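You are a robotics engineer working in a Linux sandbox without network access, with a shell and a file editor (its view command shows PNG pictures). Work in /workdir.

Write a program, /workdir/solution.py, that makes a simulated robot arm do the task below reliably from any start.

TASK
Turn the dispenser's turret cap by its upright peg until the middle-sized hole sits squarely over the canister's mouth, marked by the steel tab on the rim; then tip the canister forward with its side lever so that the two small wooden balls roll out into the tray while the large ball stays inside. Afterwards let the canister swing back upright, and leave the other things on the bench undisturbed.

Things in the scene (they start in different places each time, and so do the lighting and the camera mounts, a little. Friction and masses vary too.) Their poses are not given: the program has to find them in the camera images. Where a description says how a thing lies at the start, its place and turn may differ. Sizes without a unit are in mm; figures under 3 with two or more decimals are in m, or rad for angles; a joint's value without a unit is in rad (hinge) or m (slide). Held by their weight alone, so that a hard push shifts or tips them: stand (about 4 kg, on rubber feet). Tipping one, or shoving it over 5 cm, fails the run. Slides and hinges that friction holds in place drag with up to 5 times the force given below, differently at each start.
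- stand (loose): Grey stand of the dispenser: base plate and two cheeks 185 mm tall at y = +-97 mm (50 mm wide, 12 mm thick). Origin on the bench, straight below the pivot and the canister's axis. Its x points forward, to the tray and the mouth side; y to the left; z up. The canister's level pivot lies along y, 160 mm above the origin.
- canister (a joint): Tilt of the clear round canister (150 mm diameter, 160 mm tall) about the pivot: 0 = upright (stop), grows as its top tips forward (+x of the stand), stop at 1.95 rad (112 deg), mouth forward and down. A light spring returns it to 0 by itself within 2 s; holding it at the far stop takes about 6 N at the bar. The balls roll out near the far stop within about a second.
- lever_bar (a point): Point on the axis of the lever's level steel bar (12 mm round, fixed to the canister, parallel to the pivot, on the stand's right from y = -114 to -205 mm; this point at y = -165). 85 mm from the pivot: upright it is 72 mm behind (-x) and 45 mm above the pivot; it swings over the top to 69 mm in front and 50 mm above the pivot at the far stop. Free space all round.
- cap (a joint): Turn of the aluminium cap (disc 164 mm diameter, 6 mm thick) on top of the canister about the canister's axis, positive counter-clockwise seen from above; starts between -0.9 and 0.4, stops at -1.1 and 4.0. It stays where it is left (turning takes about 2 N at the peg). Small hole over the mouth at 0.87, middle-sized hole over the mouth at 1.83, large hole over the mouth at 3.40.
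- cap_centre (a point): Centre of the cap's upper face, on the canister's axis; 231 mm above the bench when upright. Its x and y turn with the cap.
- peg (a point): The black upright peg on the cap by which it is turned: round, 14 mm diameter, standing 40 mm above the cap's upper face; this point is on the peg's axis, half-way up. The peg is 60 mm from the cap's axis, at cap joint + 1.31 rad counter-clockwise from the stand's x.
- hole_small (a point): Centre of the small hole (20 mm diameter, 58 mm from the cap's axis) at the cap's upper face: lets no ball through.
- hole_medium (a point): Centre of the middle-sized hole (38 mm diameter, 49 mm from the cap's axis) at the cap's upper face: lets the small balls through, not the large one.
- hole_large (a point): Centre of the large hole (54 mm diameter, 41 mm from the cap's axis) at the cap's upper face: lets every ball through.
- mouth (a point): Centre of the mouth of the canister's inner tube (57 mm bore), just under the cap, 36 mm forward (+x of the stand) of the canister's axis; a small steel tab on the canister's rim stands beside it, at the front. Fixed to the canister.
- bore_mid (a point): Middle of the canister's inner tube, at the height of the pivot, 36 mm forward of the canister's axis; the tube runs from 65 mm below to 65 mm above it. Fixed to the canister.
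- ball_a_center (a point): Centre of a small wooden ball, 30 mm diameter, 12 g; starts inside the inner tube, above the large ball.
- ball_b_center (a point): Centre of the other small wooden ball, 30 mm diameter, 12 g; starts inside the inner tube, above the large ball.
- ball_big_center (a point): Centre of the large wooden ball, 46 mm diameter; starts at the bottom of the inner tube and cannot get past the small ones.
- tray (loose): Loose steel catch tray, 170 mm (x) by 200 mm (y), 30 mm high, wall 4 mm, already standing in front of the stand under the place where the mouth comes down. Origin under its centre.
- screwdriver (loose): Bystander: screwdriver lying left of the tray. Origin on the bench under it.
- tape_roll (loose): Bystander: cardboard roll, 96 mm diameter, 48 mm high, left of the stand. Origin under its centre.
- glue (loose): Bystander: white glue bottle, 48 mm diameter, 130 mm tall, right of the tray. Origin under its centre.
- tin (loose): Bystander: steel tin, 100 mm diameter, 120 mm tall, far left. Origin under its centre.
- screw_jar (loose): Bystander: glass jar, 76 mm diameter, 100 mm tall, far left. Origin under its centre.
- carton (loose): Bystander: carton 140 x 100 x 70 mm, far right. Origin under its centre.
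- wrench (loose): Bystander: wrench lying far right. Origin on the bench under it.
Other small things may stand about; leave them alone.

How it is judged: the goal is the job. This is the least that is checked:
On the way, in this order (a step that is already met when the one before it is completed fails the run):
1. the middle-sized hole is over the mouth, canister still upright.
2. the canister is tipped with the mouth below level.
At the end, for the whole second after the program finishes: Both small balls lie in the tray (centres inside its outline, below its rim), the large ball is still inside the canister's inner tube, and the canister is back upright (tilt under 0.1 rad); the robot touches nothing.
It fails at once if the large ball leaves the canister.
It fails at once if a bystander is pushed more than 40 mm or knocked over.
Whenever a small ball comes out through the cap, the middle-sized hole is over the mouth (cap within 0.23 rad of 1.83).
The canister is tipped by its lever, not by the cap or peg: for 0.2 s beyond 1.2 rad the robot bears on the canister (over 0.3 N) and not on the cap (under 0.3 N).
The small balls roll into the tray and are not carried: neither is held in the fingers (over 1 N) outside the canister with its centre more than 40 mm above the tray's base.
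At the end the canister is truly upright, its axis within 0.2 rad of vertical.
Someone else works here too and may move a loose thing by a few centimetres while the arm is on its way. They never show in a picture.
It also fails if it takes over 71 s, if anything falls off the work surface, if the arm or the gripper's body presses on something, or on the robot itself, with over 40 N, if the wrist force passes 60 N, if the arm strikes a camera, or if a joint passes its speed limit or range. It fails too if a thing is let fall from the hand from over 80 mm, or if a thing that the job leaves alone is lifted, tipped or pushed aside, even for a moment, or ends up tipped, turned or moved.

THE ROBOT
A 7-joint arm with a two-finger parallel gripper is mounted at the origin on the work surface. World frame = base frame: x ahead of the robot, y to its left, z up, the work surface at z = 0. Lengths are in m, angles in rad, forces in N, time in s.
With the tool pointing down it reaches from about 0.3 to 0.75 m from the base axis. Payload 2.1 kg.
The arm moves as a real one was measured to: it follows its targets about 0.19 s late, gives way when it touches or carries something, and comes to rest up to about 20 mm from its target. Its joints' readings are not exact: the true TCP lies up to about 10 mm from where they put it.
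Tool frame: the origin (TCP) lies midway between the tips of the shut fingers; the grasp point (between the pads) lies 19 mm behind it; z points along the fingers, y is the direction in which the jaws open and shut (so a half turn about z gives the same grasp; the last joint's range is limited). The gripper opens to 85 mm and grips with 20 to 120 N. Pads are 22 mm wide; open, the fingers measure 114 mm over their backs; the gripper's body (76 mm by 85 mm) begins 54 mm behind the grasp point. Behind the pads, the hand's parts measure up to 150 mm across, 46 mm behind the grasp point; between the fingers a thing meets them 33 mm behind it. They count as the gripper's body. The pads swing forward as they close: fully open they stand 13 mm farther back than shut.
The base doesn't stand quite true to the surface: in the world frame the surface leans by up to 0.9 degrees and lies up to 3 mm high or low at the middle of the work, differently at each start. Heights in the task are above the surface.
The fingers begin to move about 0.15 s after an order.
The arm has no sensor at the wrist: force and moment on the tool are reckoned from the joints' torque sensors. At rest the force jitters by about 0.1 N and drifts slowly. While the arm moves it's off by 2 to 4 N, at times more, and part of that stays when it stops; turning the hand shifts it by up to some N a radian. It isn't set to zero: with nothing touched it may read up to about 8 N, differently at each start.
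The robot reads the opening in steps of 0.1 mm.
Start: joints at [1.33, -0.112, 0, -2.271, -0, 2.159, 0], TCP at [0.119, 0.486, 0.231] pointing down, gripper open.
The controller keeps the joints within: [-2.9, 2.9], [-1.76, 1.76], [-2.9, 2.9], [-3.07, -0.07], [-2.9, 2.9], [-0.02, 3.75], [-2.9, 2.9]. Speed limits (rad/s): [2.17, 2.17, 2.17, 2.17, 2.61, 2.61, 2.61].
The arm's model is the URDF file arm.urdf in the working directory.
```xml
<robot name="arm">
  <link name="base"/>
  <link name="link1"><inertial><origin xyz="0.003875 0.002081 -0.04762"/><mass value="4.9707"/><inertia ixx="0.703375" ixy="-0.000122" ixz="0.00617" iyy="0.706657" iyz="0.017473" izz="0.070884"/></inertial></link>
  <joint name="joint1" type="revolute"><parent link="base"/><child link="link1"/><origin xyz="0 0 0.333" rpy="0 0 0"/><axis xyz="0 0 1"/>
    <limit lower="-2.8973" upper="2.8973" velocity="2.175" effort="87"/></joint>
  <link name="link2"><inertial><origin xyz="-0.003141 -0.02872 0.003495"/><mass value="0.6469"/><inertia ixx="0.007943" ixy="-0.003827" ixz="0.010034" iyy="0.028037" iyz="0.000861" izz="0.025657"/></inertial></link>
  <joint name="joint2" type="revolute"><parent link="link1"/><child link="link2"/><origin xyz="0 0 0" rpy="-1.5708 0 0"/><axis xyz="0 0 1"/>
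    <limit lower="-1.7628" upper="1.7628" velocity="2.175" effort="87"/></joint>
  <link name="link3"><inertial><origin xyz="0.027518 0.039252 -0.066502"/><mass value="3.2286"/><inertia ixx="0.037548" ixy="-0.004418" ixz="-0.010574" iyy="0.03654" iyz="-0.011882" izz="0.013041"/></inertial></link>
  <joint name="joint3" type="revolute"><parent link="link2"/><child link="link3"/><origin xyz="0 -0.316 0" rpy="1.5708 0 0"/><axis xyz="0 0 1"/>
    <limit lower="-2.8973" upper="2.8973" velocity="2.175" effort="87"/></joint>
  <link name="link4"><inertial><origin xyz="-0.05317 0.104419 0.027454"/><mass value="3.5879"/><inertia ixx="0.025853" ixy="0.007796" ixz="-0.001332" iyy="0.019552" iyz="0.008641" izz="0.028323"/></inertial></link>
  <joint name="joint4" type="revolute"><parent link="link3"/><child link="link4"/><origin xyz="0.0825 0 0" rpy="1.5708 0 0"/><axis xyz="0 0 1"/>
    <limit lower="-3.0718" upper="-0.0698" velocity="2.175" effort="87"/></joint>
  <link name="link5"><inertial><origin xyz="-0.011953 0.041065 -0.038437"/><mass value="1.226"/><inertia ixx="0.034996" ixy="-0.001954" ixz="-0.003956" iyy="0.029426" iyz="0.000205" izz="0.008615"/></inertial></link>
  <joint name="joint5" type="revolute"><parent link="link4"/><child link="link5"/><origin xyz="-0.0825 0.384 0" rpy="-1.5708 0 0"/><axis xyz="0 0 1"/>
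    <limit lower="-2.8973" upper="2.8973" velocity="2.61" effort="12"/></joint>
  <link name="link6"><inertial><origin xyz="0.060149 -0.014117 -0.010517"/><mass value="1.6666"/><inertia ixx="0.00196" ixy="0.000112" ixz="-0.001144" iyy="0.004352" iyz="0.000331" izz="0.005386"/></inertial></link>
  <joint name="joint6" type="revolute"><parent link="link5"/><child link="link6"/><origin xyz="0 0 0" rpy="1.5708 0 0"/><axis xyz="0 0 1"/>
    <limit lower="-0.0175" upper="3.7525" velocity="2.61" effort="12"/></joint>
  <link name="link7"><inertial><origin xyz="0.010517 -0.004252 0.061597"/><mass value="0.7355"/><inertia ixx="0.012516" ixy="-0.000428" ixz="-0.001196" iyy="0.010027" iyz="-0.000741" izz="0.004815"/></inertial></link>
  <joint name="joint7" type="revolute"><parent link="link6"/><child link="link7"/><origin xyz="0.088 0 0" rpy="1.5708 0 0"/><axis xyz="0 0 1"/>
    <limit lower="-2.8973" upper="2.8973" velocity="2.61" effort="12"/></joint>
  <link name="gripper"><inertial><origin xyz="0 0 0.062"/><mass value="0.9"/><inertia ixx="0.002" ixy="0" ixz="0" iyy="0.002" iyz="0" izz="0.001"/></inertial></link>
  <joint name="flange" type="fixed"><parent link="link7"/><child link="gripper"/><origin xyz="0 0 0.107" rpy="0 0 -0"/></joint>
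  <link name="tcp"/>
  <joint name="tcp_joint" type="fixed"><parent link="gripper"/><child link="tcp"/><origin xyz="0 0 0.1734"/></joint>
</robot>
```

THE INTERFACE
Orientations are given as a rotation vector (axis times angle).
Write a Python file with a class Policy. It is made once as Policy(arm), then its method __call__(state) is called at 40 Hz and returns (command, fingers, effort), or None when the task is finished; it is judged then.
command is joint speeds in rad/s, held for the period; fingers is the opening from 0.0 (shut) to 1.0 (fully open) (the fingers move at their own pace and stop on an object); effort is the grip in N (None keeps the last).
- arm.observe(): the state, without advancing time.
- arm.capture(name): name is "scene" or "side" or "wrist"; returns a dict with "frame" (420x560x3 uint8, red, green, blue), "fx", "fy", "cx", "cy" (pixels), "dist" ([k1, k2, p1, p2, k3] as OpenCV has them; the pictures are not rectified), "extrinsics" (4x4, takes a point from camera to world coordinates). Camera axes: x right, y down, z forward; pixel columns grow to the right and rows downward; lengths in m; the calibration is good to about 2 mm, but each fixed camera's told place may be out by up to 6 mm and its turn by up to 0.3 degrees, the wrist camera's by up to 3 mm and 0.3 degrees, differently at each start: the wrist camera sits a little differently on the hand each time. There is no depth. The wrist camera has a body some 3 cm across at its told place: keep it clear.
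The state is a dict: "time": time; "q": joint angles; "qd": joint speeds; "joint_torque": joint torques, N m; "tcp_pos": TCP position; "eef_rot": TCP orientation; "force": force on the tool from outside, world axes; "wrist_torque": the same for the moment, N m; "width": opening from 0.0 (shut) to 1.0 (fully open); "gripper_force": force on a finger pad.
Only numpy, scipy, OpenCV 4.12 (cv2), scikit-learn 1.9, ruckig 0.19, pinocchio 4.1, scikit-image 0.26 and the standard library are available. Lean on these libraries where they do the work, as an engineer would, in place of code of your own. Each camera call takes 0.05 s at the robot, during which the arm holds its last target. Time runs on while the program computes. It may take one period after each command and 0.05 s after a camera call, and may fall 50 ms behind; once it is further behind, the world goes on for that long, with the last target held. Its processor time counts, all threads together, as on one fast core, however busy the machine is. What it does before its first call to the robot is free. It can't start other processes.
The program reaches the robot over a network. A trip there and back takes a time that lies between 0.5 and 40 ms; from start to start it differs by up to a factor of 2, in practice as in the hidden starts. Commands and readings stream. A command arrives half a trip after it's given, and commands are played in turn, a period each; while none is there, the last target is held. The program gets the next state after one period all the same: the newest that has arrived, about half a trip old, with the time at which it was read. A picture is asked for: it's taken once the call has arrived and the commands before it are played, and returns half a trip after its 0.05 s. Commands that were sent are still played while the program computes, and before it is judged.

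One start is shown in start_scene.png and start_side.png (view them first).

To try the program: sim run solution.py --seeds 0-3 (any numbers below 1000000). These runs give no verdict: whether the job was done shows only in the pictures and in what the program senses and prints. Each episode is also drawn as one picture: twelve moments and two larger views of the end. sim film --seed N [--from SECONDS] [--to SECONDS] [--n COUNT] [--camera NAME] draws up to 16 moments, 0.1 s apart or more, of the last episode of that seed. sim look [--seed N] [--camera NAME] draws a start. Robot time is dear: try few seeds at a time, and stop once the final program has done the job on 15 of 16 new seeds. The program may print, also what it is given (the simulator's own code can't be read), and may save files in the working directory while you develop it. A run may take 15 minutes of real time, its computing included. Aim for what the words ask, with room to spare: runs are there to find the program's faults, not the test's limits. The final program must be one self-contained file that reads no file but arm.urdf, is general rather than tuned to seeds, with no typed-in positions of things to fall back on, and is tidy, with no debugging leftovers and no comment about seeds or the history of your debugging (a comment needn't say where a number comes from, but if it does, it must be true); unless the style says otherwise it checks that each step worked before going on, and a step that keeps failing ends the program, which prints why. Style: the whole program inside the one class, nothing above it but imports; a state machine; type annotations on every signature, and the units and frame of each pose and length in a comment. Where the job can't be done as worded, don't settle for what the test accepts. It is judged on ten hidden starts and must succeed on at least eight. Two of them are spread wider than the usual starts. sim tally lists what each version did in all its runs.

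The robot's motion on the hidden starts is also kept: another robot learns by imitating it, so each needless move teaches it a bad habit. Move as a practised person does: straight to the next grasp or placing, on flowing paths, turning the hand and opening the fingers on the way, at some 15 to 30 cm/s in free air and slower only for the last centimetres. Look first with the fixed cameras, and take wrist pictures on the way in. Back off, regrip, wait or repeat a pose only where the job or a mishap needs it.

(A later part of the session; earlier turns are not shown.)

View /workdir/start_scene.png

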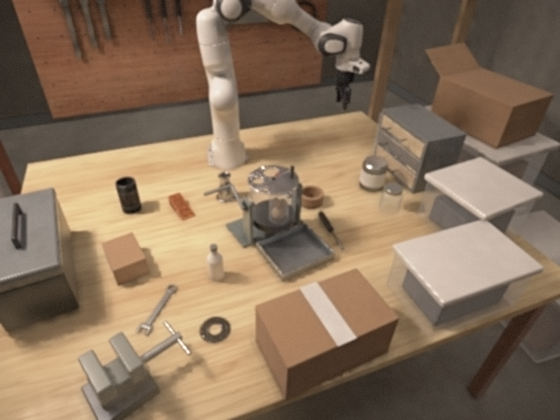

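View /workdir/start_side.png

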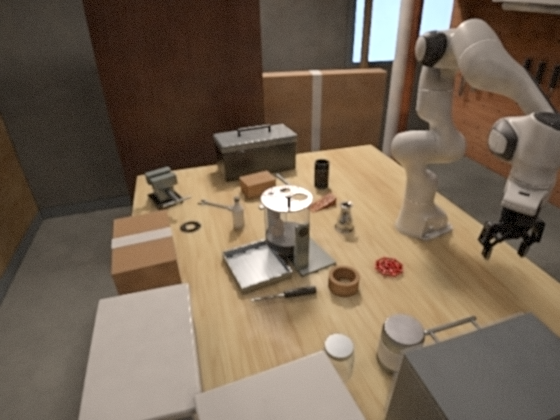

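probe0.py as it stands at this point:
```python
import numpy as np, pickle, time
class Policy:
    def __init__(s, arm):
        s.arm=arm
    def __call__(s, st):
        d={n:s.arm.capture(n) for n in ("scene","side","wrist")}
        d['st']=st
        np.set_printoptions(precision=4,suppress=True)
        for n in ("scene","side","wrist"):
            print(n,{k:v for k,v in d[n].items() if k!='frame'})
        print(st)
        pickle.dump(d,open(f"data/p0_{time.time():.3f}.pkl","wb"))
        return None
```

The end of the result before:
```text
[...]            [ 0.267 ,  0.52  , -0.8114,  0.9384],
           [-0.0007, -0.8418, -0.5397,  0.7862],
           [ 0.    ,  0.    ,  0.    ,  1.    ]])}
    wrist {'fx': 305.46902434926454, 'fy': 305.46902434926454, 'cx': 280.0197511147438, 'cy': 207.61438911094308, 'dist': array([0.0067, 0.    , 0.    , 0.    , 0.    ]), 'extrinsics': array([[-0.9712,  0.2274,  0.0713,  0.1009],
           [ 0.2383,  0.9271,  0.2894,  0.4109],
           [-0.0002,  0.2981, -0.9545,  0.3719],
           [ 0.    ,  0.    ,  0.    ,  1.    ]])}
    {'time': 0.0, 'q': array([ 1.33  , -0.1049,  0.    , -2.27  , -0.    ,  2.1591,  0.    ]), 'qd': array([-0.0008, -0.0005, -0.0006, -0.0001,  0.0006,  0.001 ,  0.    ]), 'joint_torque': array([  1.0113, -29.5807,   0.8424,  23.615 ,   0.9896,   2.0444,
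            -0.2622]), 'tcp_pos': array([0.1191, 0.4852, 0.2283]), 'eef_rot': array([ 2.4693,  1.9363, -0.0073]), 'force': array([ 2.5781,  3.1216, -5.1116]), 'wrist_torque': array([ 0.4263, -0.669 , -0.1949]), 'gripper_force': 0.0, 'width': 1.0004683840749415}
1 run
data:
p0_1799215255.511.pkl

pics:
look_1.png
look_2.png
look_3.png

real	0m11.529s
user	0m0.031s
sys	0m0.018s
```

```bash
cd /workdir; cat > util.py <<'E'
import numpy as np, cv2, pickle, glob
np.set_printoptions(precision=4,suppress=True,linewidth=160)
def K(c): return np.array([[c['fx'],0,c['cx']],[0,c['fy'],c['cy']],[0,0,1]])
def ray(c,uv):
    n=cv2.undistortPoints(np.array([[uv]],float),K(c),c['dist'])[0,0]
    return c['extrinsics'][:3,3], c['extrinsics'][:3,:3]@np.r_[n,1]
def onz(c,uv,z):
    o,d=ray(c,uv); return o+d*(z-o[2])/d[2]
def proj(c,P):
    T=c['extrinsics']; p=(np.asarray(P)-T[:3,3])@T[:3,:3]; n=p[...,:2]/p[...,2:]
    n=n*(1+c['dist'][0]*(n**2).sum(-1,keepdims=True))
    return n*[c['fx'],c['fy']]+[c['cx'],c['cy']]
def crop(c,P,r=70,s=5):
    u,v=proj(c,P); M=np.array([[s,0,s*(r-u)],[0,s,s*(r-v)]],float)
    return cv2.warpAffine(c['frame'][...,::-1],M,(2*r*s,2*r*s),flags=cv2.INTER_CUBIC)
E
python -c "
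from util import *
d=pickle.load(open(glob.glob('data/p0*')[0],'rb'))
print(onz(d['scene'],(273,180),.231),onz(d['side'],(287,198),.231))
P=onz(d['scene'],(273,180),.231)-[0,0,.11]
cv2.imwrite('pics/t.png',np.hstack([crop(d['scene'],P),crop(d['side'],P)]))
"
```

View /workdir/pics/t.png

```text
[0.5035 0.0065 0.231 ] [0.5155 0.0397 0.231 ]
```

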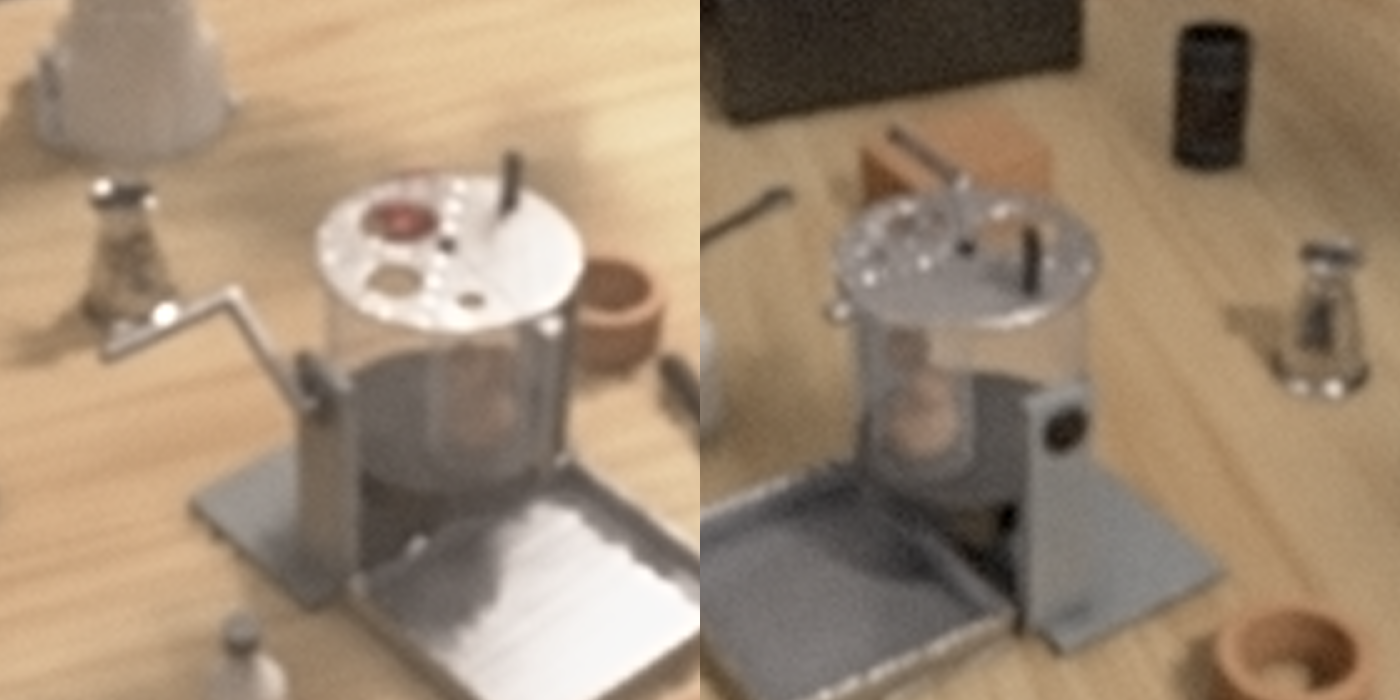

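```bash
cd /workdir; cat > probe1.py <<'E'
import numpy as np, pickle, time, pinocchio as pin
from scipy.spatial.transform import Rotation as Rot
class Policy:
    def __init__(s, arm):
        s.m=pin.buildModelFromUrdf("arm.urdf"); s.d=s.m.createData(); s.f=s.m.getFrameId("tcp")
        s.arm=arm; s.g=None; s.log=[]; s.pics=[]
    def ik(s,q,p,yaw):
        R=Rot.from_euler('z',yaw).as_matrix()@np.diag([1,-1,-1.]); q=q.copy()
        for _ in range(60):
            J=pin.computeFrameJacobian(s.m,s.d,q,s.f,pin.LOCAL_WORLD_ALIGNED); pin.framesForwardKinematics(s.m,s.d,q); T=s.d.oMf[s.f]
            e=np.r_[p-T.translation,pin.log3(R@T.rotation.T)]; J[:,2]=0
            q+=0.5*np.linalg.pinv(J)@e
        return q
    def run(s):
        q=s.st['q'].copy()
        s.pics.append({n:s.arm.capture(n) for n in ("scene","side")})
        for p,yaw,T in [((.36,.22,.40),0.3,2.0),((.46,.06,.37),-0.3,1.2),((.49,.05,.31),-0.3,.8),((.44,0,.33),1.57,1.8),((.42,-.16,.31),1.57,1.2)]:
            q1=s.ik(q,np.array(p),yaw); n=int(T*40); q0=q.copy()
            for i in range(1,n+1):
                u=i/n; qn=q0+(q1-q0)*(10*u**3-15*u**4+6*u**5)
                v=(qn-q)*40; q=qn; s.log.append((s.st,q)); yield v
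                if i==n//2: s.pics.append(dict(wrist=s.arm.capture('wrist'),st=s.st,st2=s.arm.observe()))
            for i in range(24):
                s.log.append((s.st,q)); yield np.zeros(7)
            s.pics.append(dict(wrist=s.arm.capture('wrist'),st=s.st))
        s.pics.append({n:s.arm.capture(n) for n in ("scene","side")})
        pickle.dump((s.log,s.pics),open(f"data/p1_{time.time():.0f}.pkl","wb"))
    def __call__(s, st):
        s.st=st
        if s.g is None: s.g=s.run()
        v=next(s.g,None)
        return None if v is None else (v,0.5,20)
E
time sim run probe1.py --seeds 0-2; ls data pics
```

```text
seed 0: ran (12.01 s)
  peaks (forces smoothed over 0.04 s; joint_speed as a share of its limit): {'wrist_N': 1.78, 'joint_speed': 0.75}
seed 1: ran (12.1 s, 0.08 s of it while the program computed)
  peaks (forces smoothed over 0.04 s; joint_speed as a share of its limit): {'wrist_N': 1.77, 'joint_speed': 0.75}
seed 2: ran (12.02 s)
  peaks (forces smoothed over 0.04 s; joint_speed as a share of its limit): {'wrist_N': 1.78, 'joint_speed': 0.75}
seed 0 drawn, picture: /workdir/pics/film_4_0.png
seed 1 drawn, picture: /workdir/pics/film_4_1.png
seed 2 drawn, picture: /workdir/pics/film_4_2.png
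3 run
data:
p0_1799215255.511.pkl
p1_1799215355.pkl
p1_1799215356.pkl
p1_1799215357.pkl

pics:
film_4_0.png
film_4_1.png
film_4_2.png
look_1.png
look_2.png
look_3.png
t.png

real	0m36.134s
user	0m0.036s
sys	0m0.031s
```

```bash
cd /workdir; python -c "
from util import *
for k,f in enumerate(sorted(glob.glob('data/p1*'))):
    log,pics=pickle.load(open(f,'rb'))
    w=[p['wrist']['frame'][...,::-1] for p in pics if 'wrist' in p]
    cv2.imwrite(f'pics/w{k}.png',np.vstack([np.hstack(w[i:i+3]) for i in (1,4,7)]))
    if k==0:
      for i in range(0,len(log),4):
        st,q=log[i]; print(round(st['time'],3),(q-st['q']),st['force'])
"
```

View /workdir/pics/w0.png

View /workdir/pics/w1.png

View /workdir/pics/film_4_2.png

```text
0.0 [-0. -0. -0.  0.  0. -0.  0.] [-0.0417 -4.2832 -1.3534]
0.2 [-0.0018 -0.0007 -0.      0.0003 -0.     -0.001   0.0006] [-0.0864 -4.3233 -1.4509]
0.3 [-0.0094 -0.0039 -0.      0.0014  0.     -0.0053  0.0029] [-0.1119 -4.1938 -1.4265]
0.4 [-0.0257 -0.0109  0.0005  0.0039  0.     -0.0147  0.0082] [-0.3879 -4.0029 -1.4391]
0.5 [-0.0477 -0.0223  0.0009  0.0082  0.     -0.0301  0.0169] [-1.0673 -3.5114 -0.9935]
0.6 [-0.0708 -0.038   0.0011  0.0135  0.     -0.0519  0.0291] [-0.7385 -4.2336 -2.4011]
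0.7 [-0.0925 -0.0544  0.0013  0.0181 -0.     -0.0765  0.0419] [-1.0822 -3.8902 -3.2475]
0.8 [-0.1116 -0.0687  0.002   0.0198  0.     -0.092   0.0526] [-1.6291 -2.7778 -2.868 ]
0.9 [-0.1273 -0.0791  0.0029  0.0197  0.     -0.1009  0.0618] [-0.6779 -1.6723 -1.2646]
1.0 [-0.1387 -0.0858  0.0041  0.0187  0.     -0.1059  0.0695] [-1.3029 -2.7821 -0.6703]
1.1 [-0.1448 -0.089   0.0054  0.0178  0.     -0.1079  0.0754] [ 0.1277 -3.9098 -2.2299]
1.25 [-0.1155 -0.0745  0.0086  0.0129  0.     -0.0915  0.0775] [ 0.7621 -4.1394 -0.3036]
1.35 [-0.1299 -0.0762  0.01    0.0173  0.     -0.0983  0.08  ] [-1.3887 -4.3373 -0.9418]
1.45 [-0.1337 -0.0759  0.01    0.0189  0.     -0.0974  0.0741] [-1.5003 -3.3422 -1.9799]
1.55 [-0.1225 -0.0715  0.01    0.0173  0.     -0.0905  0.0703] [-0.238  -2.7832 -1.373 ]
1.65 [-0.1016 -0.0629  0.01    0.0144  0.     -0.0797  0.0676] [-1.3283 -4.1843 -0.9779]
1.75 [-0.078  -0.0512  0.0101  0.012   0.     -0.0673  0.063 ] [-1.9815 -5.0695 -1.2726]
1.85 [-0.0554 -0.0379  0.0101  0.0106  0.     -0.0548  0.0556] [-2.9866 -4.5684 -1.6936]
1.95 [-0.0359 -0.0249  0.0101  0.0101 -0.     -0.0436  0.0466] [-1.6305 -4.5354 -0.302 ]
2.05 [-0.0204 -0.0141  0.0102  0.0103  0.     -0.0349  0.0377] [-1.8554 -3.891  -0.6772]
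2.15 [-0.0109 -0.0073  0.0101  0.0104  0.     -0.0293  0.0306] [-2.8379 -4.3899 -1.922 ]
2.25 [-0.0082 -0.0051  0.0102  0.0103  0.     -0.0275  0.0256] [-2.7116 -4.0663 -2.2684]
2.35 [-0.0082 -0.005   0.0101  0.0103  0.     -0.0273  0.0228] [-2.8521 -3.588  -2.5987]
2.45 [-0.0082 -0.005   0.0101  0.0103 -0.     -0.0272  0.0218] [-2.9336 -3.3825 -2.6376]
2.55 [-0.0082 -0.005   0.0102  0.0103  0.     -0.0271  0.0214] [-3.017  -3.5224 -2.5782]
2.65 [-0.0082 -0.005   0.0101  0.0103  0.     -0.0271  0.0212] [-3.1672 -3.3048 -2.6437]
2.75 [-0.0082 -0.005   0.0102  0.0104  0.     -0.0271  0.0212] [-3.0293 -3.4773 -2.7072]
2.9 [-0.0122 -0.0038  0.0102  0.0107  0.     -0.0263  0.0229] [-3.1806 -3.4126 -2.8131]
3.0 [-0.0286  0.0012  0.0102  0.0122  0.     -0.0228  0.0291] [-3.4189 -3.3105 -2.6655]
3.1 [-0.0583  0.0111  0.0101  0.0152  0.     -0.0159  0.038 ] [-4.1437 -2.4071 -2.4438]
3.2 [-0.0925  0.0256  0.0102  0.0196  0.     -0.0057  0.0487] [-3.5335 -2.2998 -1.4696]
3.3 [-0.1212  0.0413  0.0101  0.0252  0.      0.0069  0.0604] [-4.2936 -2.8844 -1.1823]
3.4 [-0.1377  0.0537  0.0102  0.0304  0.      0.0206  0.0711] [-4.5386 -2.8108 -0.3571]
3.558 [-0.1075  0.0493  0.0102  0.0299  0.      0.0249  0.0758] [-1.7054 -2.663  -2.425 ]
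3.658 [-0.1138  0.0491  0.0102  0.0297  0.      0.0269  0.0791] [-3.785  -2.2813 -2.177 ]
3.758 [-0.1034  0.0441  0.0102  0.0282  0.0001  0.0236  0.0702] [-3.7027 -0.5735 -3.8445]
3.858 [-0.0752  0.0342  0.0102  0.0249 -0.      0.018   0.0605] [-3.8652 -2.9473 -1.5478]
3.958 [-0.0404  0.0218  0.0102  0.0203  0.      0.0121  0.0509] [-3.5115 -3.5134 -0.7081]
4.058 [-0.0137  0.011   0.0102  0.0158 -0.      0.0082  0.0419] [-4.2298 -3.1988 -2.3436]
4.158 [-0.0036  0.0052  0.0102  0.0127 -0.      0.0071  0.0344] [-3.8523 -2.3722 -2.6227]
4.258 [-0.0032  0.0039  0.0098  0.0112  0.      0.0071  0.0281] [-4.1734 -1.9426 -2.5539]
4.358 [-0.0031  0.0039  0.009   0.0102 -0.      0.0071  0.025 ] [-4.7845 -1.3758 -2.8604]
4.458 [-0.0032  0.0039  0.0088  0.0096  0.      0.0071  0.024 ] [-4.9268 -1.8465 -2.7916]
4.558 [-0.0032  0.0039  0.0088  0.0095  0.      0.0071  0.0237] [-4.8663 -1.824  -3.0532]
4.658 [-0.0032  0.0039  0.0088  0.0095  0.      0.0072  0.0236] [-4.9103 -1.9434 -3.0658]
4.808 [-0.004   0.0071  0.0088  0.0081 -0.      0.0117  0.0228] [-4.9271 -1.8556 -2.9914]
4.908 [-0.007   0.0187  0.0088  0.0028 -0.      0.0285  0.0197] [-5.0173 -1.8764 -2.9666]
5.008 [-0.0123  0.0371  0.0088 -0.0061  0.      0.0541  0.0144] [-5.2357 -2.2929 -2.4207]
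5.108 [-0.0187  0.0532  0.0088 -0.017   0.      0.0766  0.008 ] [-5.1301 -1.7245 -0.5697]
5.258 [-0.0213  0.0473  0.0088 -0.0227 -0.      0.0739  0.0019] [-4.0743 -0.8392 -0.636 ]
5.358 [-0.0213  0.0403  0.0088 -0.0246  0.      0.0705 -0.0024] [-4.0505 -2.2537 -0.3441]
5.458 [-0.018   0.0237  0.0088 -0.0205  0.      0.0517 -0.0042] [-4.2977 -3.1803 -0.3443]
5.558 [-0.0138  0.0036  0.0088 -0.0156 -0.      0.031  -0.0044] [-3.5104 -2.5751 -1.5201]
5.658 [-0.0114 -0.0102  0.0088 -0.0145  0.      0.0208 -0.0044] [-5.0299 -2.5484 -1.449 ]
5.758 [-0.0109 -0.015   0.0088 -0.0145 -0.      0.0181 -0.0045] [-4.8956 -2.6921 -0.8107]
5.858 [-0.0109 -0.015   0.0088 -0.0145  0.      0.0177 -0.0044] [-5.2126 -2.8495 -0.5843]
5.958 [-0.0109 -0.015   0.0088 -0.0145  0.      0.0175 -0.0044] [-5.2365 -2.7452 -0.3512]
6.058 [-0.0109 -0.015   0.0088 -0.0145  0.      0.0175 -0.0044] [-5.2685 -2.8148 -0.5885]
6.158 [-0.0109 -0.015   0.0088 -0.0145 -0.      0.0175 -0.0045] [-5.2467 -2.7425 -0.4704]
6.308 [-0.0112 -0.0155  0.0088 -0.0148  0.      0.0174 -0.0104] [-5.4372 -2.7384 -0.3712]
6.408 [-0.0125 -0.0177  0.0088 -0.0163 -0.      0.0166 -0.0361] [-5.5781 -2.7699 -0.4135]
6.508 [-0.0153 -0.0225  0.0088 -0.0195  0.      0.015  -0.0875] [-5.0408 -2.9511 -0.4862]
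6.608 [-0.0197 -0.0303  0.0088 -0.0248 -0.      0.0125 -0.1514] [-4.4808 -2.4417 -0.7613]
6.708 [-0.0242 -0.0407  0.0088 -0.032  -0.      0.009  -0.22  ] [-4.8994 -1.9003 -0.2908]
6.808 [-0.0275 -0.0521  0.0088 -0.041   0.      0.0046 -0.2862] [-2.5829 -1.8007 -0.6073]
6.908 [-0.0295 -0.0625  0.0088 -0.0494  0.     -0.0005 -0.344 ] [-2.7385 -2.3873 -2.013 ]
7.008 [-0.0305 -0.0699  0.0088 -0.0546  0.     -0.0061 -0.3885] [-1.3073 -3.2608 -0.6974]
7.108 [-0.0307 -0.0741  0.0088 -0.0566  0.     -0.0119 -0.4164] [-2.8909 -3.6807 -1.5885]
7.258 [-0.0253 -0.067   0.0088 -0.0499  0.     -0.0176 -0.359 ] [-2.2856 -4.5032 -1.6796]
7.358 [-0.0275 -0.068   0.0088 -0.0496 -0.     -0.0218 -0.3912] [-1.8596 -4.7438 -0.6743]
7.458 [-0.0283 -0.0671  0.0088 -0.0482  0.     -0.0223 -0.3782] [-2.2455 -3.4412 -2.0718]
7.558 [-0.0261 -0.0636  0.0088 -0.0453  0.     -0.0211 -0.3373] [-0.512  -3.846  -1.0824]
7.658 [-0.0223 -0.0576  0.0088 -0.0409 -0.     -0.0191 -0.2794] [ 1.1132 -4.3539 -1.9375]
7.758 [-0.0184 -0.05    0.0088 -0.0355  0.0001 -0.0171 -0.213 ] [ 1.9    -3.5533  0.2902]
7.858 [-0.0153 -0.0419  0.0088 -0.0297  0.     -0.0154 -0.1462] [ 1.279  -3.6943 -1.0134]
7.958 [-0.0133 -0.0348  0.0088 -0.0243  0.     -0.0142 -0.0876] [ 2.0775 -4.4925 -0.7831]
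8.058 [-0.0124 -0.0297  0.0088 -0.0202 -0.     -0.0137 -0.0467] [ 1.8028 -3.6641 -0.4214]
8.158 [-0.0124 -0.0272  0.0088 -0.0179  0.     -0.0137 -0.0279] [ 2.362  -3.0811 -0.2219]
8.258 [-0.0124 -0.0267  0.0088 -0.0171  0.     -0.0137 -0.021 ] [ 2.0388 -3.0596 -0.2668]
8.358 [-0.0124 -0.0267  0.0088 -0.0168  0.     -0.0136 -0.0186] [ 2.0747 -3.5319 -0.1586]
8.458 [-0.0124 -0.0267  0.0088 -0.0167 -0.     -0.0137 -0.0177] [ 1.867  -3.2475 -0.0913]
8.558 [-0.0124 -0.0267  0.0088 -0.0167  0.     -0.0137 -0.0174] [ 1.8481 -3.3661 -0.1176]
8.658 [-0.0124 -0.0268  0.0088 -0.0167  0.     -0.0137 -0.0174] [ 1.8428 -3.2683 -0.0508]
8.808 [-0.0159 -0.0263  0.0088 -0.0168 -0.     -0.0132 -0.0208] [ 1.8807 -3.1344 -0.0136]
8.908 [-0.0301 -0.0248  0.0088 -0.0175  0.     -0.011  -0.0347] [ 1.7783 -3.1826 -0.0433]
9.008 [-0.0557 -0.0218  0.0088 -0.0184 -0.     -0.0068 -0.0593] [ 1.9793 -2.3813 -0.4947]
9.108 [-0.0852 -0.0174  0.0088 -0.0194 -0.     -0.0005 -0.0874] [ 1.278  -2.9736 -0.443 ]
9.208 [-0.1098 -0.0119  0.0088 -0.0198  0.      0.0073 -0.1108] [ 1.5469 -1.9631  0.2457]
9.308 [-0.1237 -0.0059  0.0088 -0.0195  0.      0.0158 -0.1242] [ 0.9555 -0.2414 -1.623 ]
9.458 [-0.0995 -0.0008  0.0089 -0.0174  0.      0.024  -0.1021] [ 1.6787 -4.0706 -1.7289]
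9.558 [-0.1024  0.0023  0.0089 -0.0177 -0.      0.0311 -0.1056] [ 1.5466 -2.166  -0.8748]
9.658 [-0.0922  0.0025  0.0089 -0.0178  0.      0.0352 -0.0946] [ 2.0726 -2.5962 -0.3137]
9.758 [-0.0676 -0.      0.0089 -0.0173  0.      0.0336 -0.0704] [ 0.4461 -2.8869 -0.6315]
9.858 [-0.038  -0.0042  0.0089 -0.0165  0.      0.0301 -0.0422] [-0.1999 -4.4495 -2.3011]
9.958 [-0.0156 -0.0079  0.0089 -0.0161 -0.      0.0273 -0.0211] [-0.3781 -4.7574 -2.9063]
10.058 [-0.0075 -0.0099  0.0088 -0.0161  0.      0.0261 -0.0135] [ 0.1039 -3.9707 -2.4134]
10.158 [-0.0073 -0.0101  0.0085 -0.016  -0.      0.026  -0.0133] [ 0.5317 -3.5802 -2.0182]
10.258 [-0.0074 -0.0102  0.0082 -0.0161 -0.      0.0259 -0.0132] [ 0.6287 -3.4971 -2.2681]
10.358 [-0.0074 -0.0101  0.0081 -0.0161  0.      0.0259 -0.0133] [ 0.5665 -3.59   -2.0857]
10.458 [-0.0073 -0.0101  0.0081 -0.016   0.      0.0259 -0.0133] [ 0.5824 -3.5319 -2.09  ]
```

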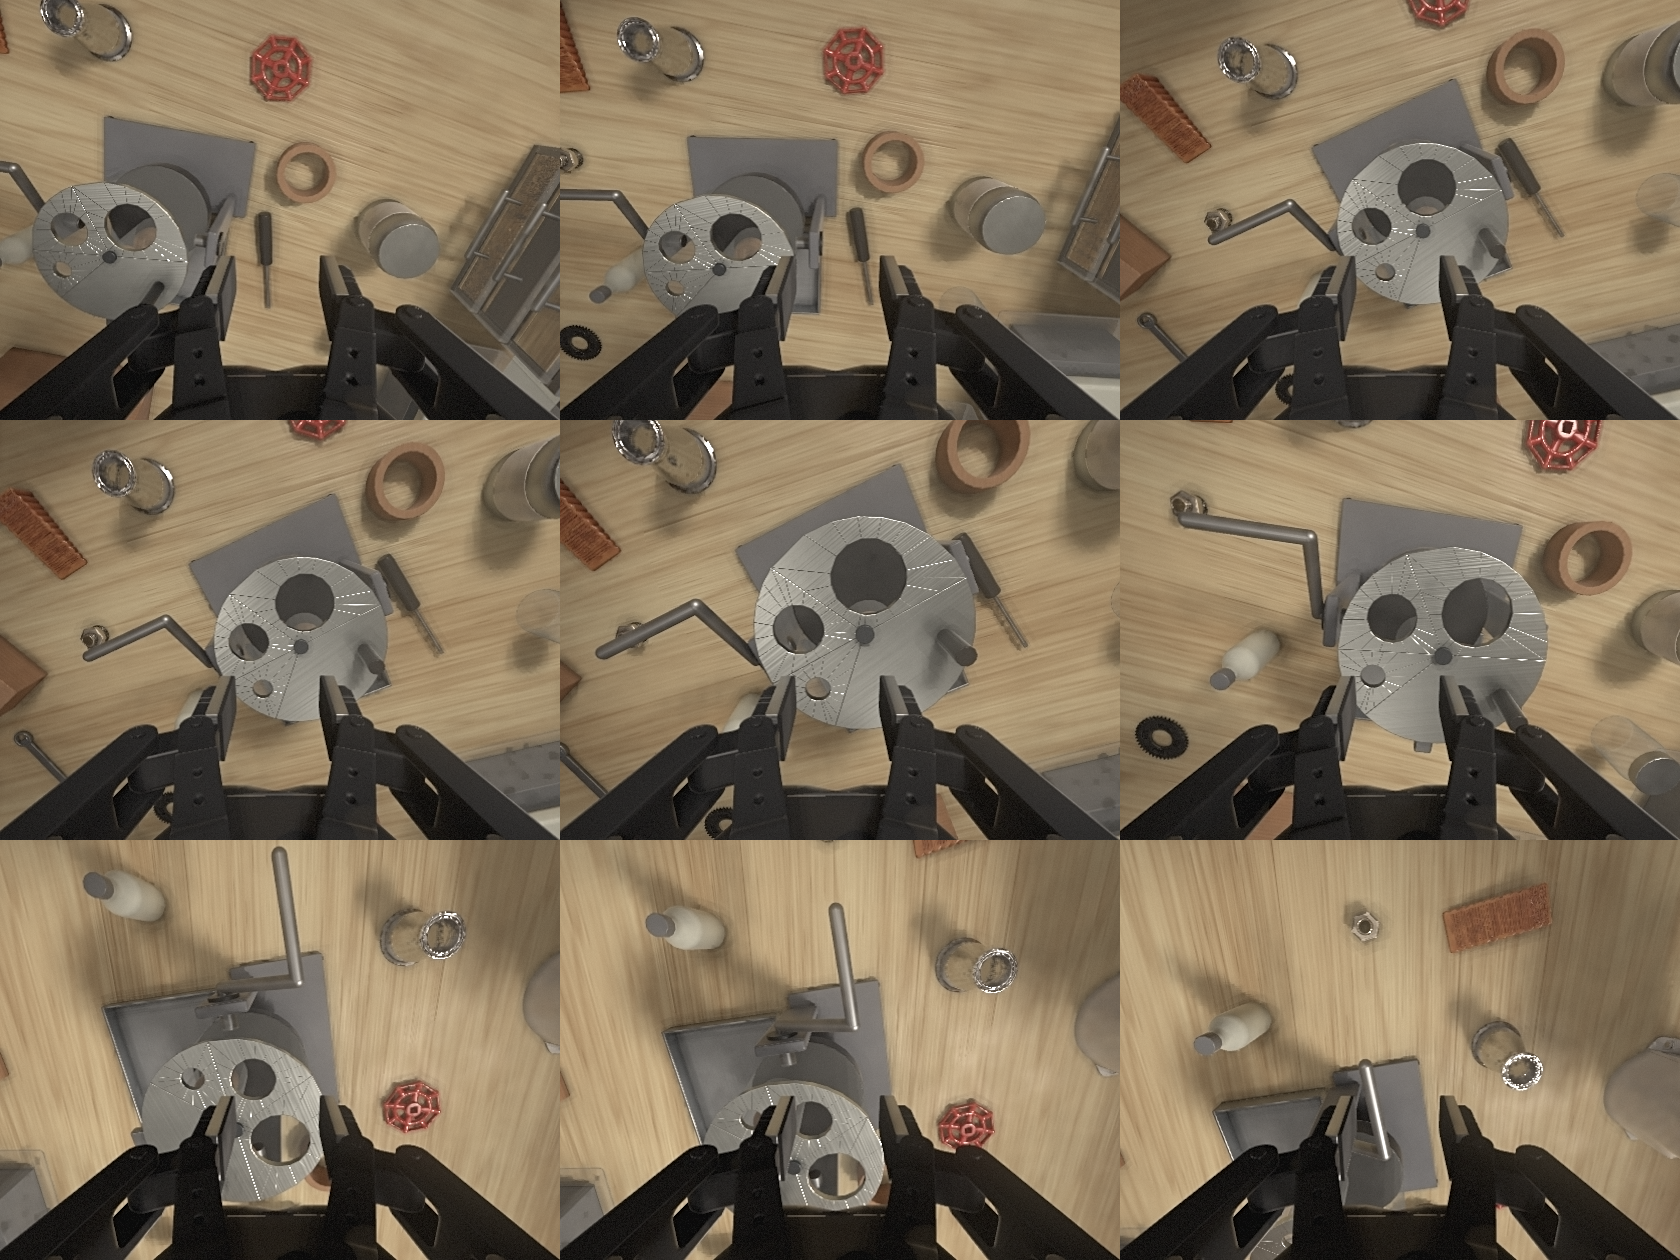

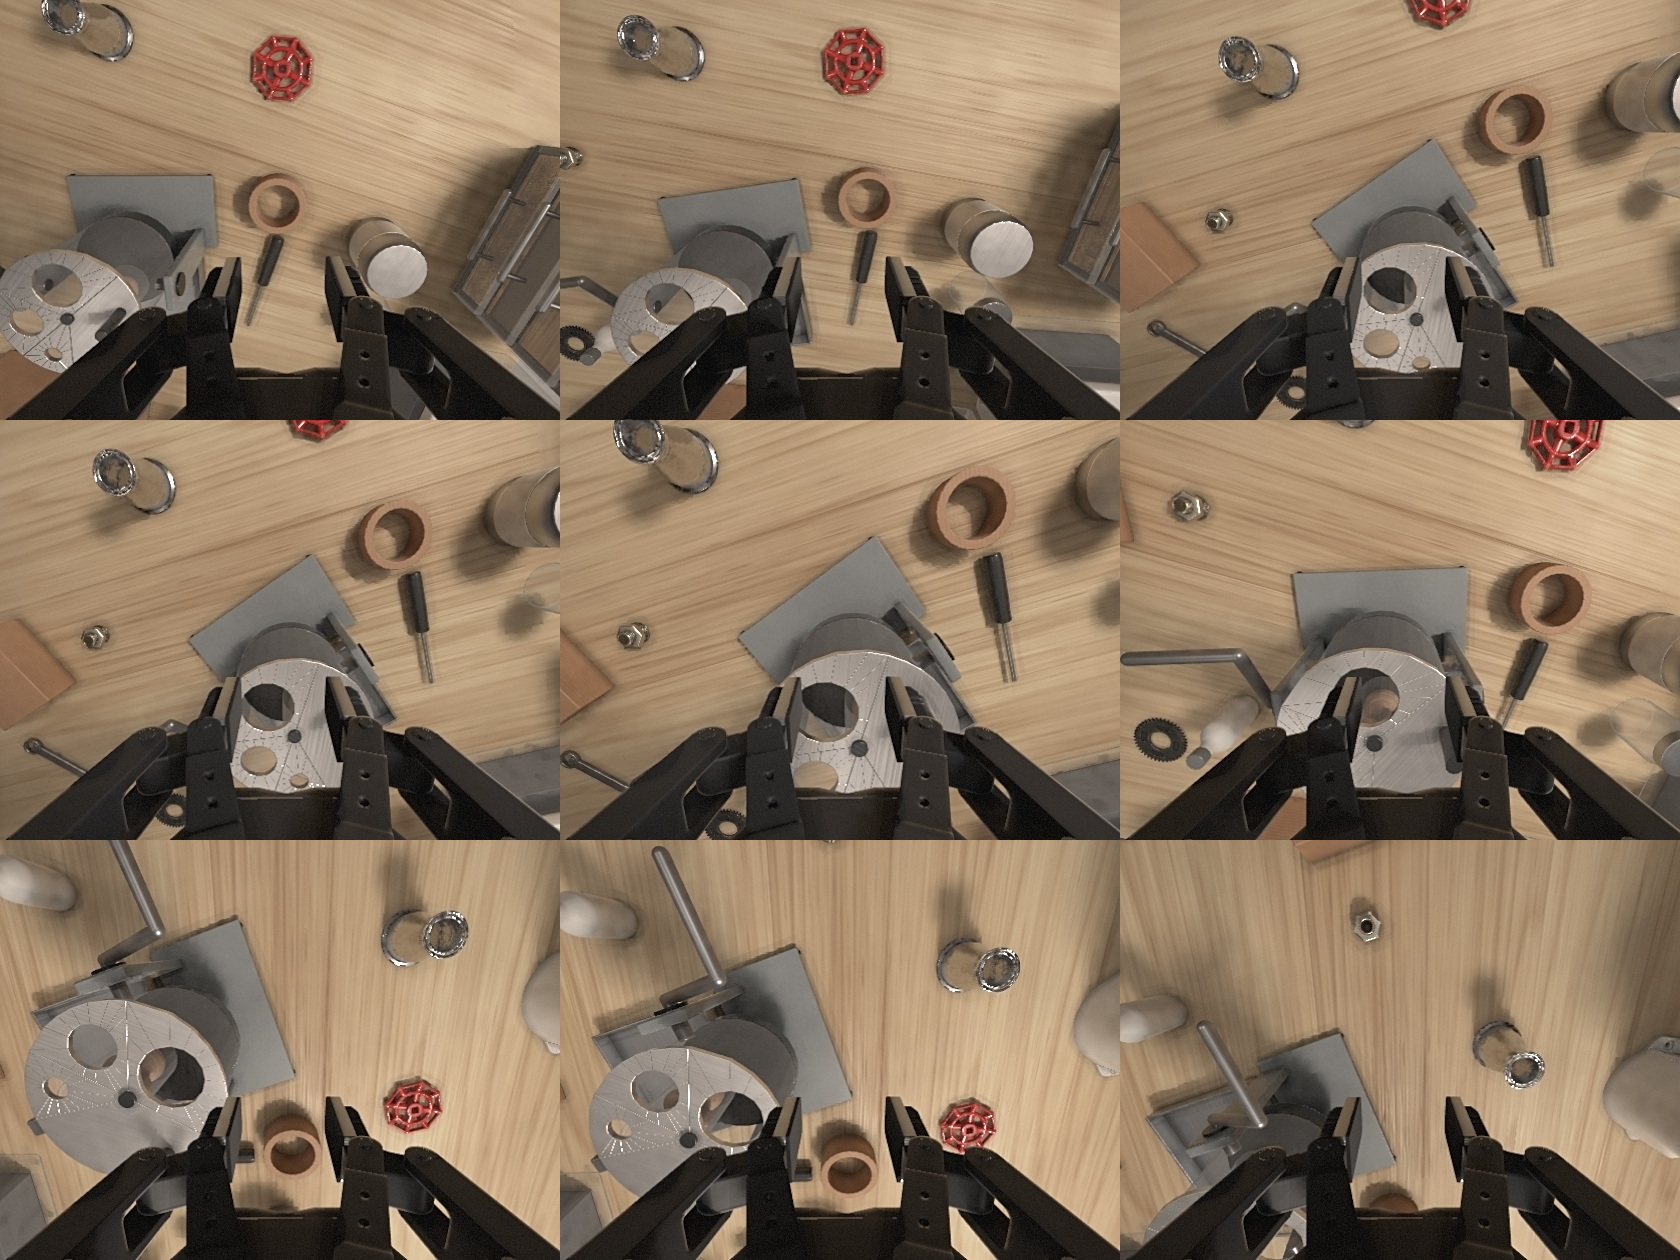

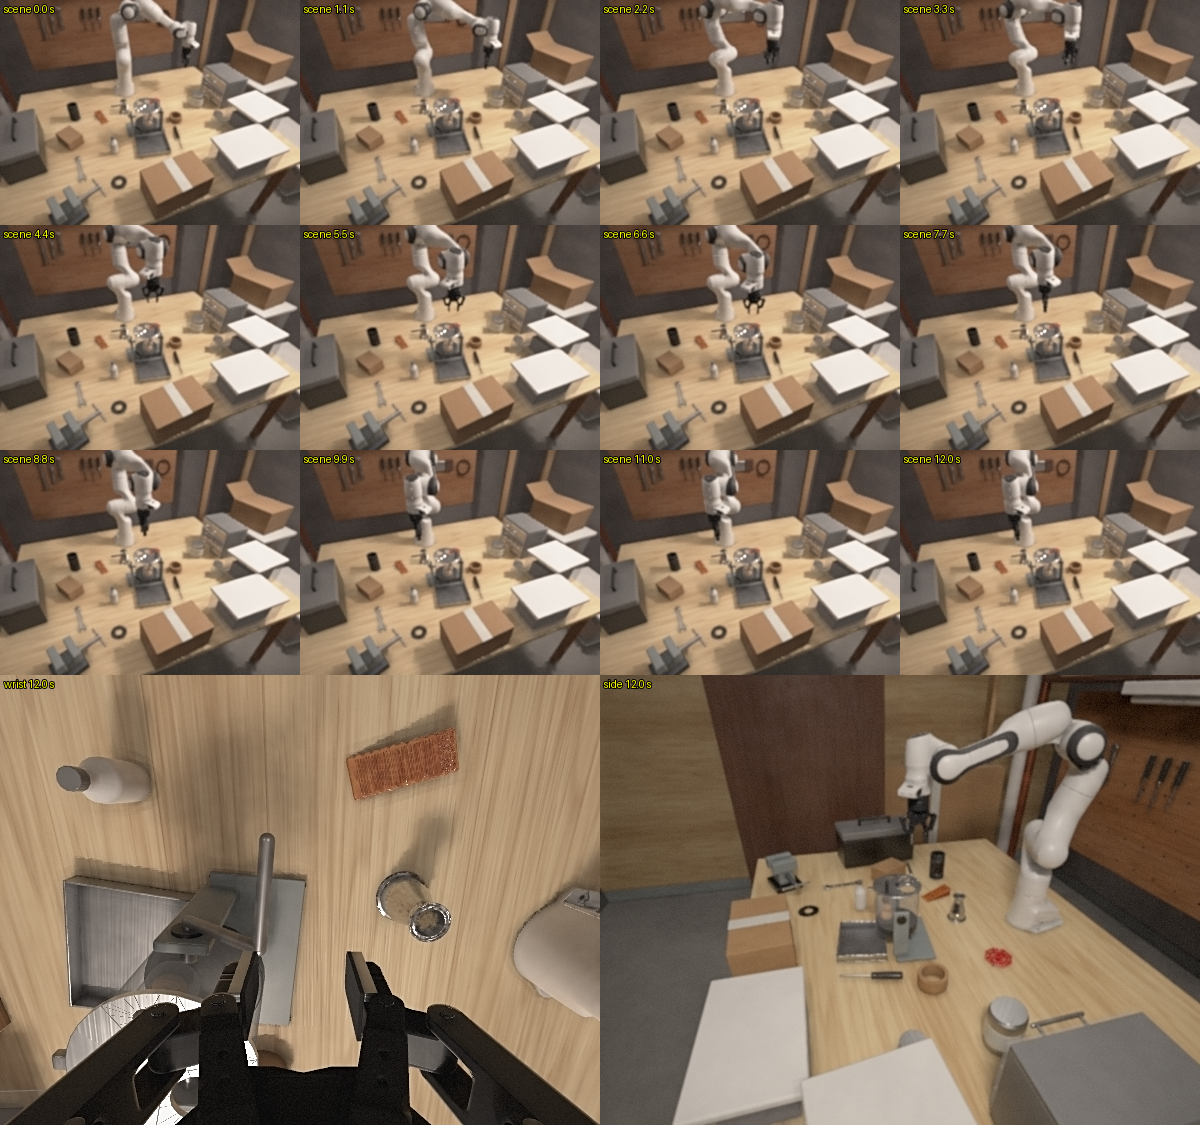

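```bash
cd /workdir; sed -i '/print/d;/^        for n in ("scene","side","wrist"):$/d' probe0.py; sim run probe0.py --seeds 3-13 | grep -c ran; python -c "
from util import *
import pinocchio as pin
from scipy.spatial.transform import Rotation as Rot
for f in sorted(glob.glob('data/p0*')):
    d=pickle.load(open(f,'rb')); st=d['st']; T=np.eye(4); T[:3,:3]=Rot.from_rotvec(st['eef_rot']).as_matrix(); T[:3,3]=st['tcp_pos']
    X=np.linalg.inv(T)@d['wrist']['extrinsics']; print(X[:3,3],Rot.from_matrix(X[:3,:3]).as_rotvec(),d['wrist']['fx'],d['wrist']['cx'],d['wrist']['cy'],d['wrist']['dist'][0],d['scene']['extrinsics'][:3,3])
ims=[]
for f in sorted(glob.glob('data/p0*')):
    d=pickle.load(open(f,'rb')); ims.append(np.hstack([crop(d[c],[.53,0,.12],75,2) for c in ('scene','side')]))
cv2.imwrite('pics/t.png',np.vstack([np.hstack(ims[i:i+3]) for i in range(0,12,3)]))
for f in sorted(glob.glob('data/p1*')):
    log,pics=pickle.load(open(f,'rb'))
    t=np.array([s['time'] for s,q in log]); q=np.array([s['q'] for s,_ in log]); qd=np.array([s['qd'] for s,_ in log]); u=np.array([q for s,q in log])
    for sh in (1,2,3):
      out=[]
      for j in (0,1,3,5,6):
        e=(np.roll(u,sh,0)-q)[:,j]; m=abs(qd[:,j])>.03; m[:3]=0
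        A=np.c_[qd[:,j],np.sign(qd[:,j]),np.gradient(qd[:,j],t),np.ones(len(t))][m]; x=np.linalg.lstsq(A,e[m])[0]; out.append(np.r_[x,np.std(A@x-e[m])])
      if sh==1: print(sh,np.array(out))
      else: print(sh,np.array(out)[:,-1])
"
```

View /workdir/pics/t.png

```text
11
[-0.0774  0.     -0.1431] [-0.2424  0.2421 -1.5574] 305.46902434926454 280.0197511147438 207.61438911094308 0.006731883170882257 [ 1.4636 -0.3733  0.9319]
[-0.0774 -0.     -0.1431] [-0.2424  0.242  -1.5573] 305.46902434926454 280.0197511147438 207.61438911094308 0.006731883170882257 [ 1.4757 -0.3563  0.9234]
[-0.0774 -0.     -0.1431] [-0.2424  0.242  -1.5574] 305.46902434926454 280.0197511147438 207.61438911094308 0.006731883170882257 [ 1.4389 -0.3435  0.9376]
[-0.0774 -0.     -0.1431] [-0.2423  0.242  -1.5574] 305.46902434926454 280.0197511147438 207.61438911094308 0.006731883170882257 [ 1.4753 -0.34    0.9291]
[-0.0774 -0.     -0.1431] [-0.2424  0.242  -1.5574] 305.46902434926454 280.0197511147438 207.61438911094308 0.006731883170882257 [ 1.4844 -0.3464  0.9177]
[-0.0774  0.     -0.1431] [-0.2423  0.242  -1.5573] 305.46902434926454 280.0197511147438 207.61438911094308 0.006731883170882257 [ 1.4439 -0.3405  0.9279]
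[-0.0774 -0.     -0.1431] [-0.2424  0.2421 -1.5574] 305.46902434926454 280.0197511147438 207.61438911094308 0.006731883170882257 [ 1.4321 -0.3702  0.911 ]
[-0.0774 -0.     -0.1431] [-0.2423  0.242  -1.5575] 305.46902434926454 280.0197511147438 207.61438911094308 0.006731883170882257 [ 1.4675 -0.3254  0.9219]
[-0.0774 -0.     -0.1431] [-0.2424  0.242  -1.5574] 305.46902434926454 280.0197511147438 207.61438911094308 0.006731883170882257 [ 1.4833 -0.3574  0.9   ]
[-0.0774 -0.     -0.1431] [-0.2424  0.242  -1.5574] 305.46902434926454 280.0197511147438 207.61438911094308 0.006731883170882257 [ 1.4397 -0.346   0.9449]
[-0.0774  0.     -0.1431] [-0.2424  0.242  -1.5575] 305.46902434926454 280.0197511147438 207.61438911094308 0.006731883170882257 [ 1.4665 -0.3287  0.925 ]
[-0.0774  0.     -0.1431] [-0.2424  0.242  -1.5574] 305.46902434926454 280.0197511147438 207.61438911094308 0.006731883170882257 [ 1.4437 -0.3369  0.9005]
1 [[ 0.1563  0.0065  0.0151 -0.0065  0.0058]
 [ 0.152   0.0168  0.0298 -0.0122  0.0089]
 [ 0.1301  0.0165  0.016  -0.0081  0.0081]
 [ 0.1915  0.0151  0.0125 -0.0032  0.0075]
 [ 0.1793  0.0226  0.0086  0.0064  0.012 ]]
2 [0.0045 0.0087 0.0082 0.007  0.0089]
3 [0.004  0.0086 0.0083 0.0069 0.0078]
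1 [[ 0.1562  0.0065  0.0152 -0.0065  0.0057]
 [ 0.1539  0.0166  0.0299 -0.0123  0.0089]
 [ 0.136   0.0161  0.0168 -0.0081  0.0081]
 [ 0.1925  0.0149  0.0123 -0.0033  0.0075]
 [ 0.1794  0.0225  0.0087  0.0065  0.0119]]
2 [0.0044 0.0087 0.0082 0.007  0.0089]
3 [0.0039 0.0086 0.0083 0.0068 0.0078]
1 [[ 0.1562  0.0065  0.0152 -0.0065  0.0058]
 [ 0.1534  0.0166  0.0298 -0.0122  0.0089]
 [ 0.1313  0.0164  0.0165 -0.0081  0.0082]
 [ 0.1912  0.0152  0.0124 -0.0032  0.0075]
 [ 0.1793  0.0226  0.0087  0.0064  0.0118]]
2 [0.0045 0.0087 0.0083 0.007  0.0088]
3 [0.004  0.0086 0.0084 0.0069 0.0078]
```

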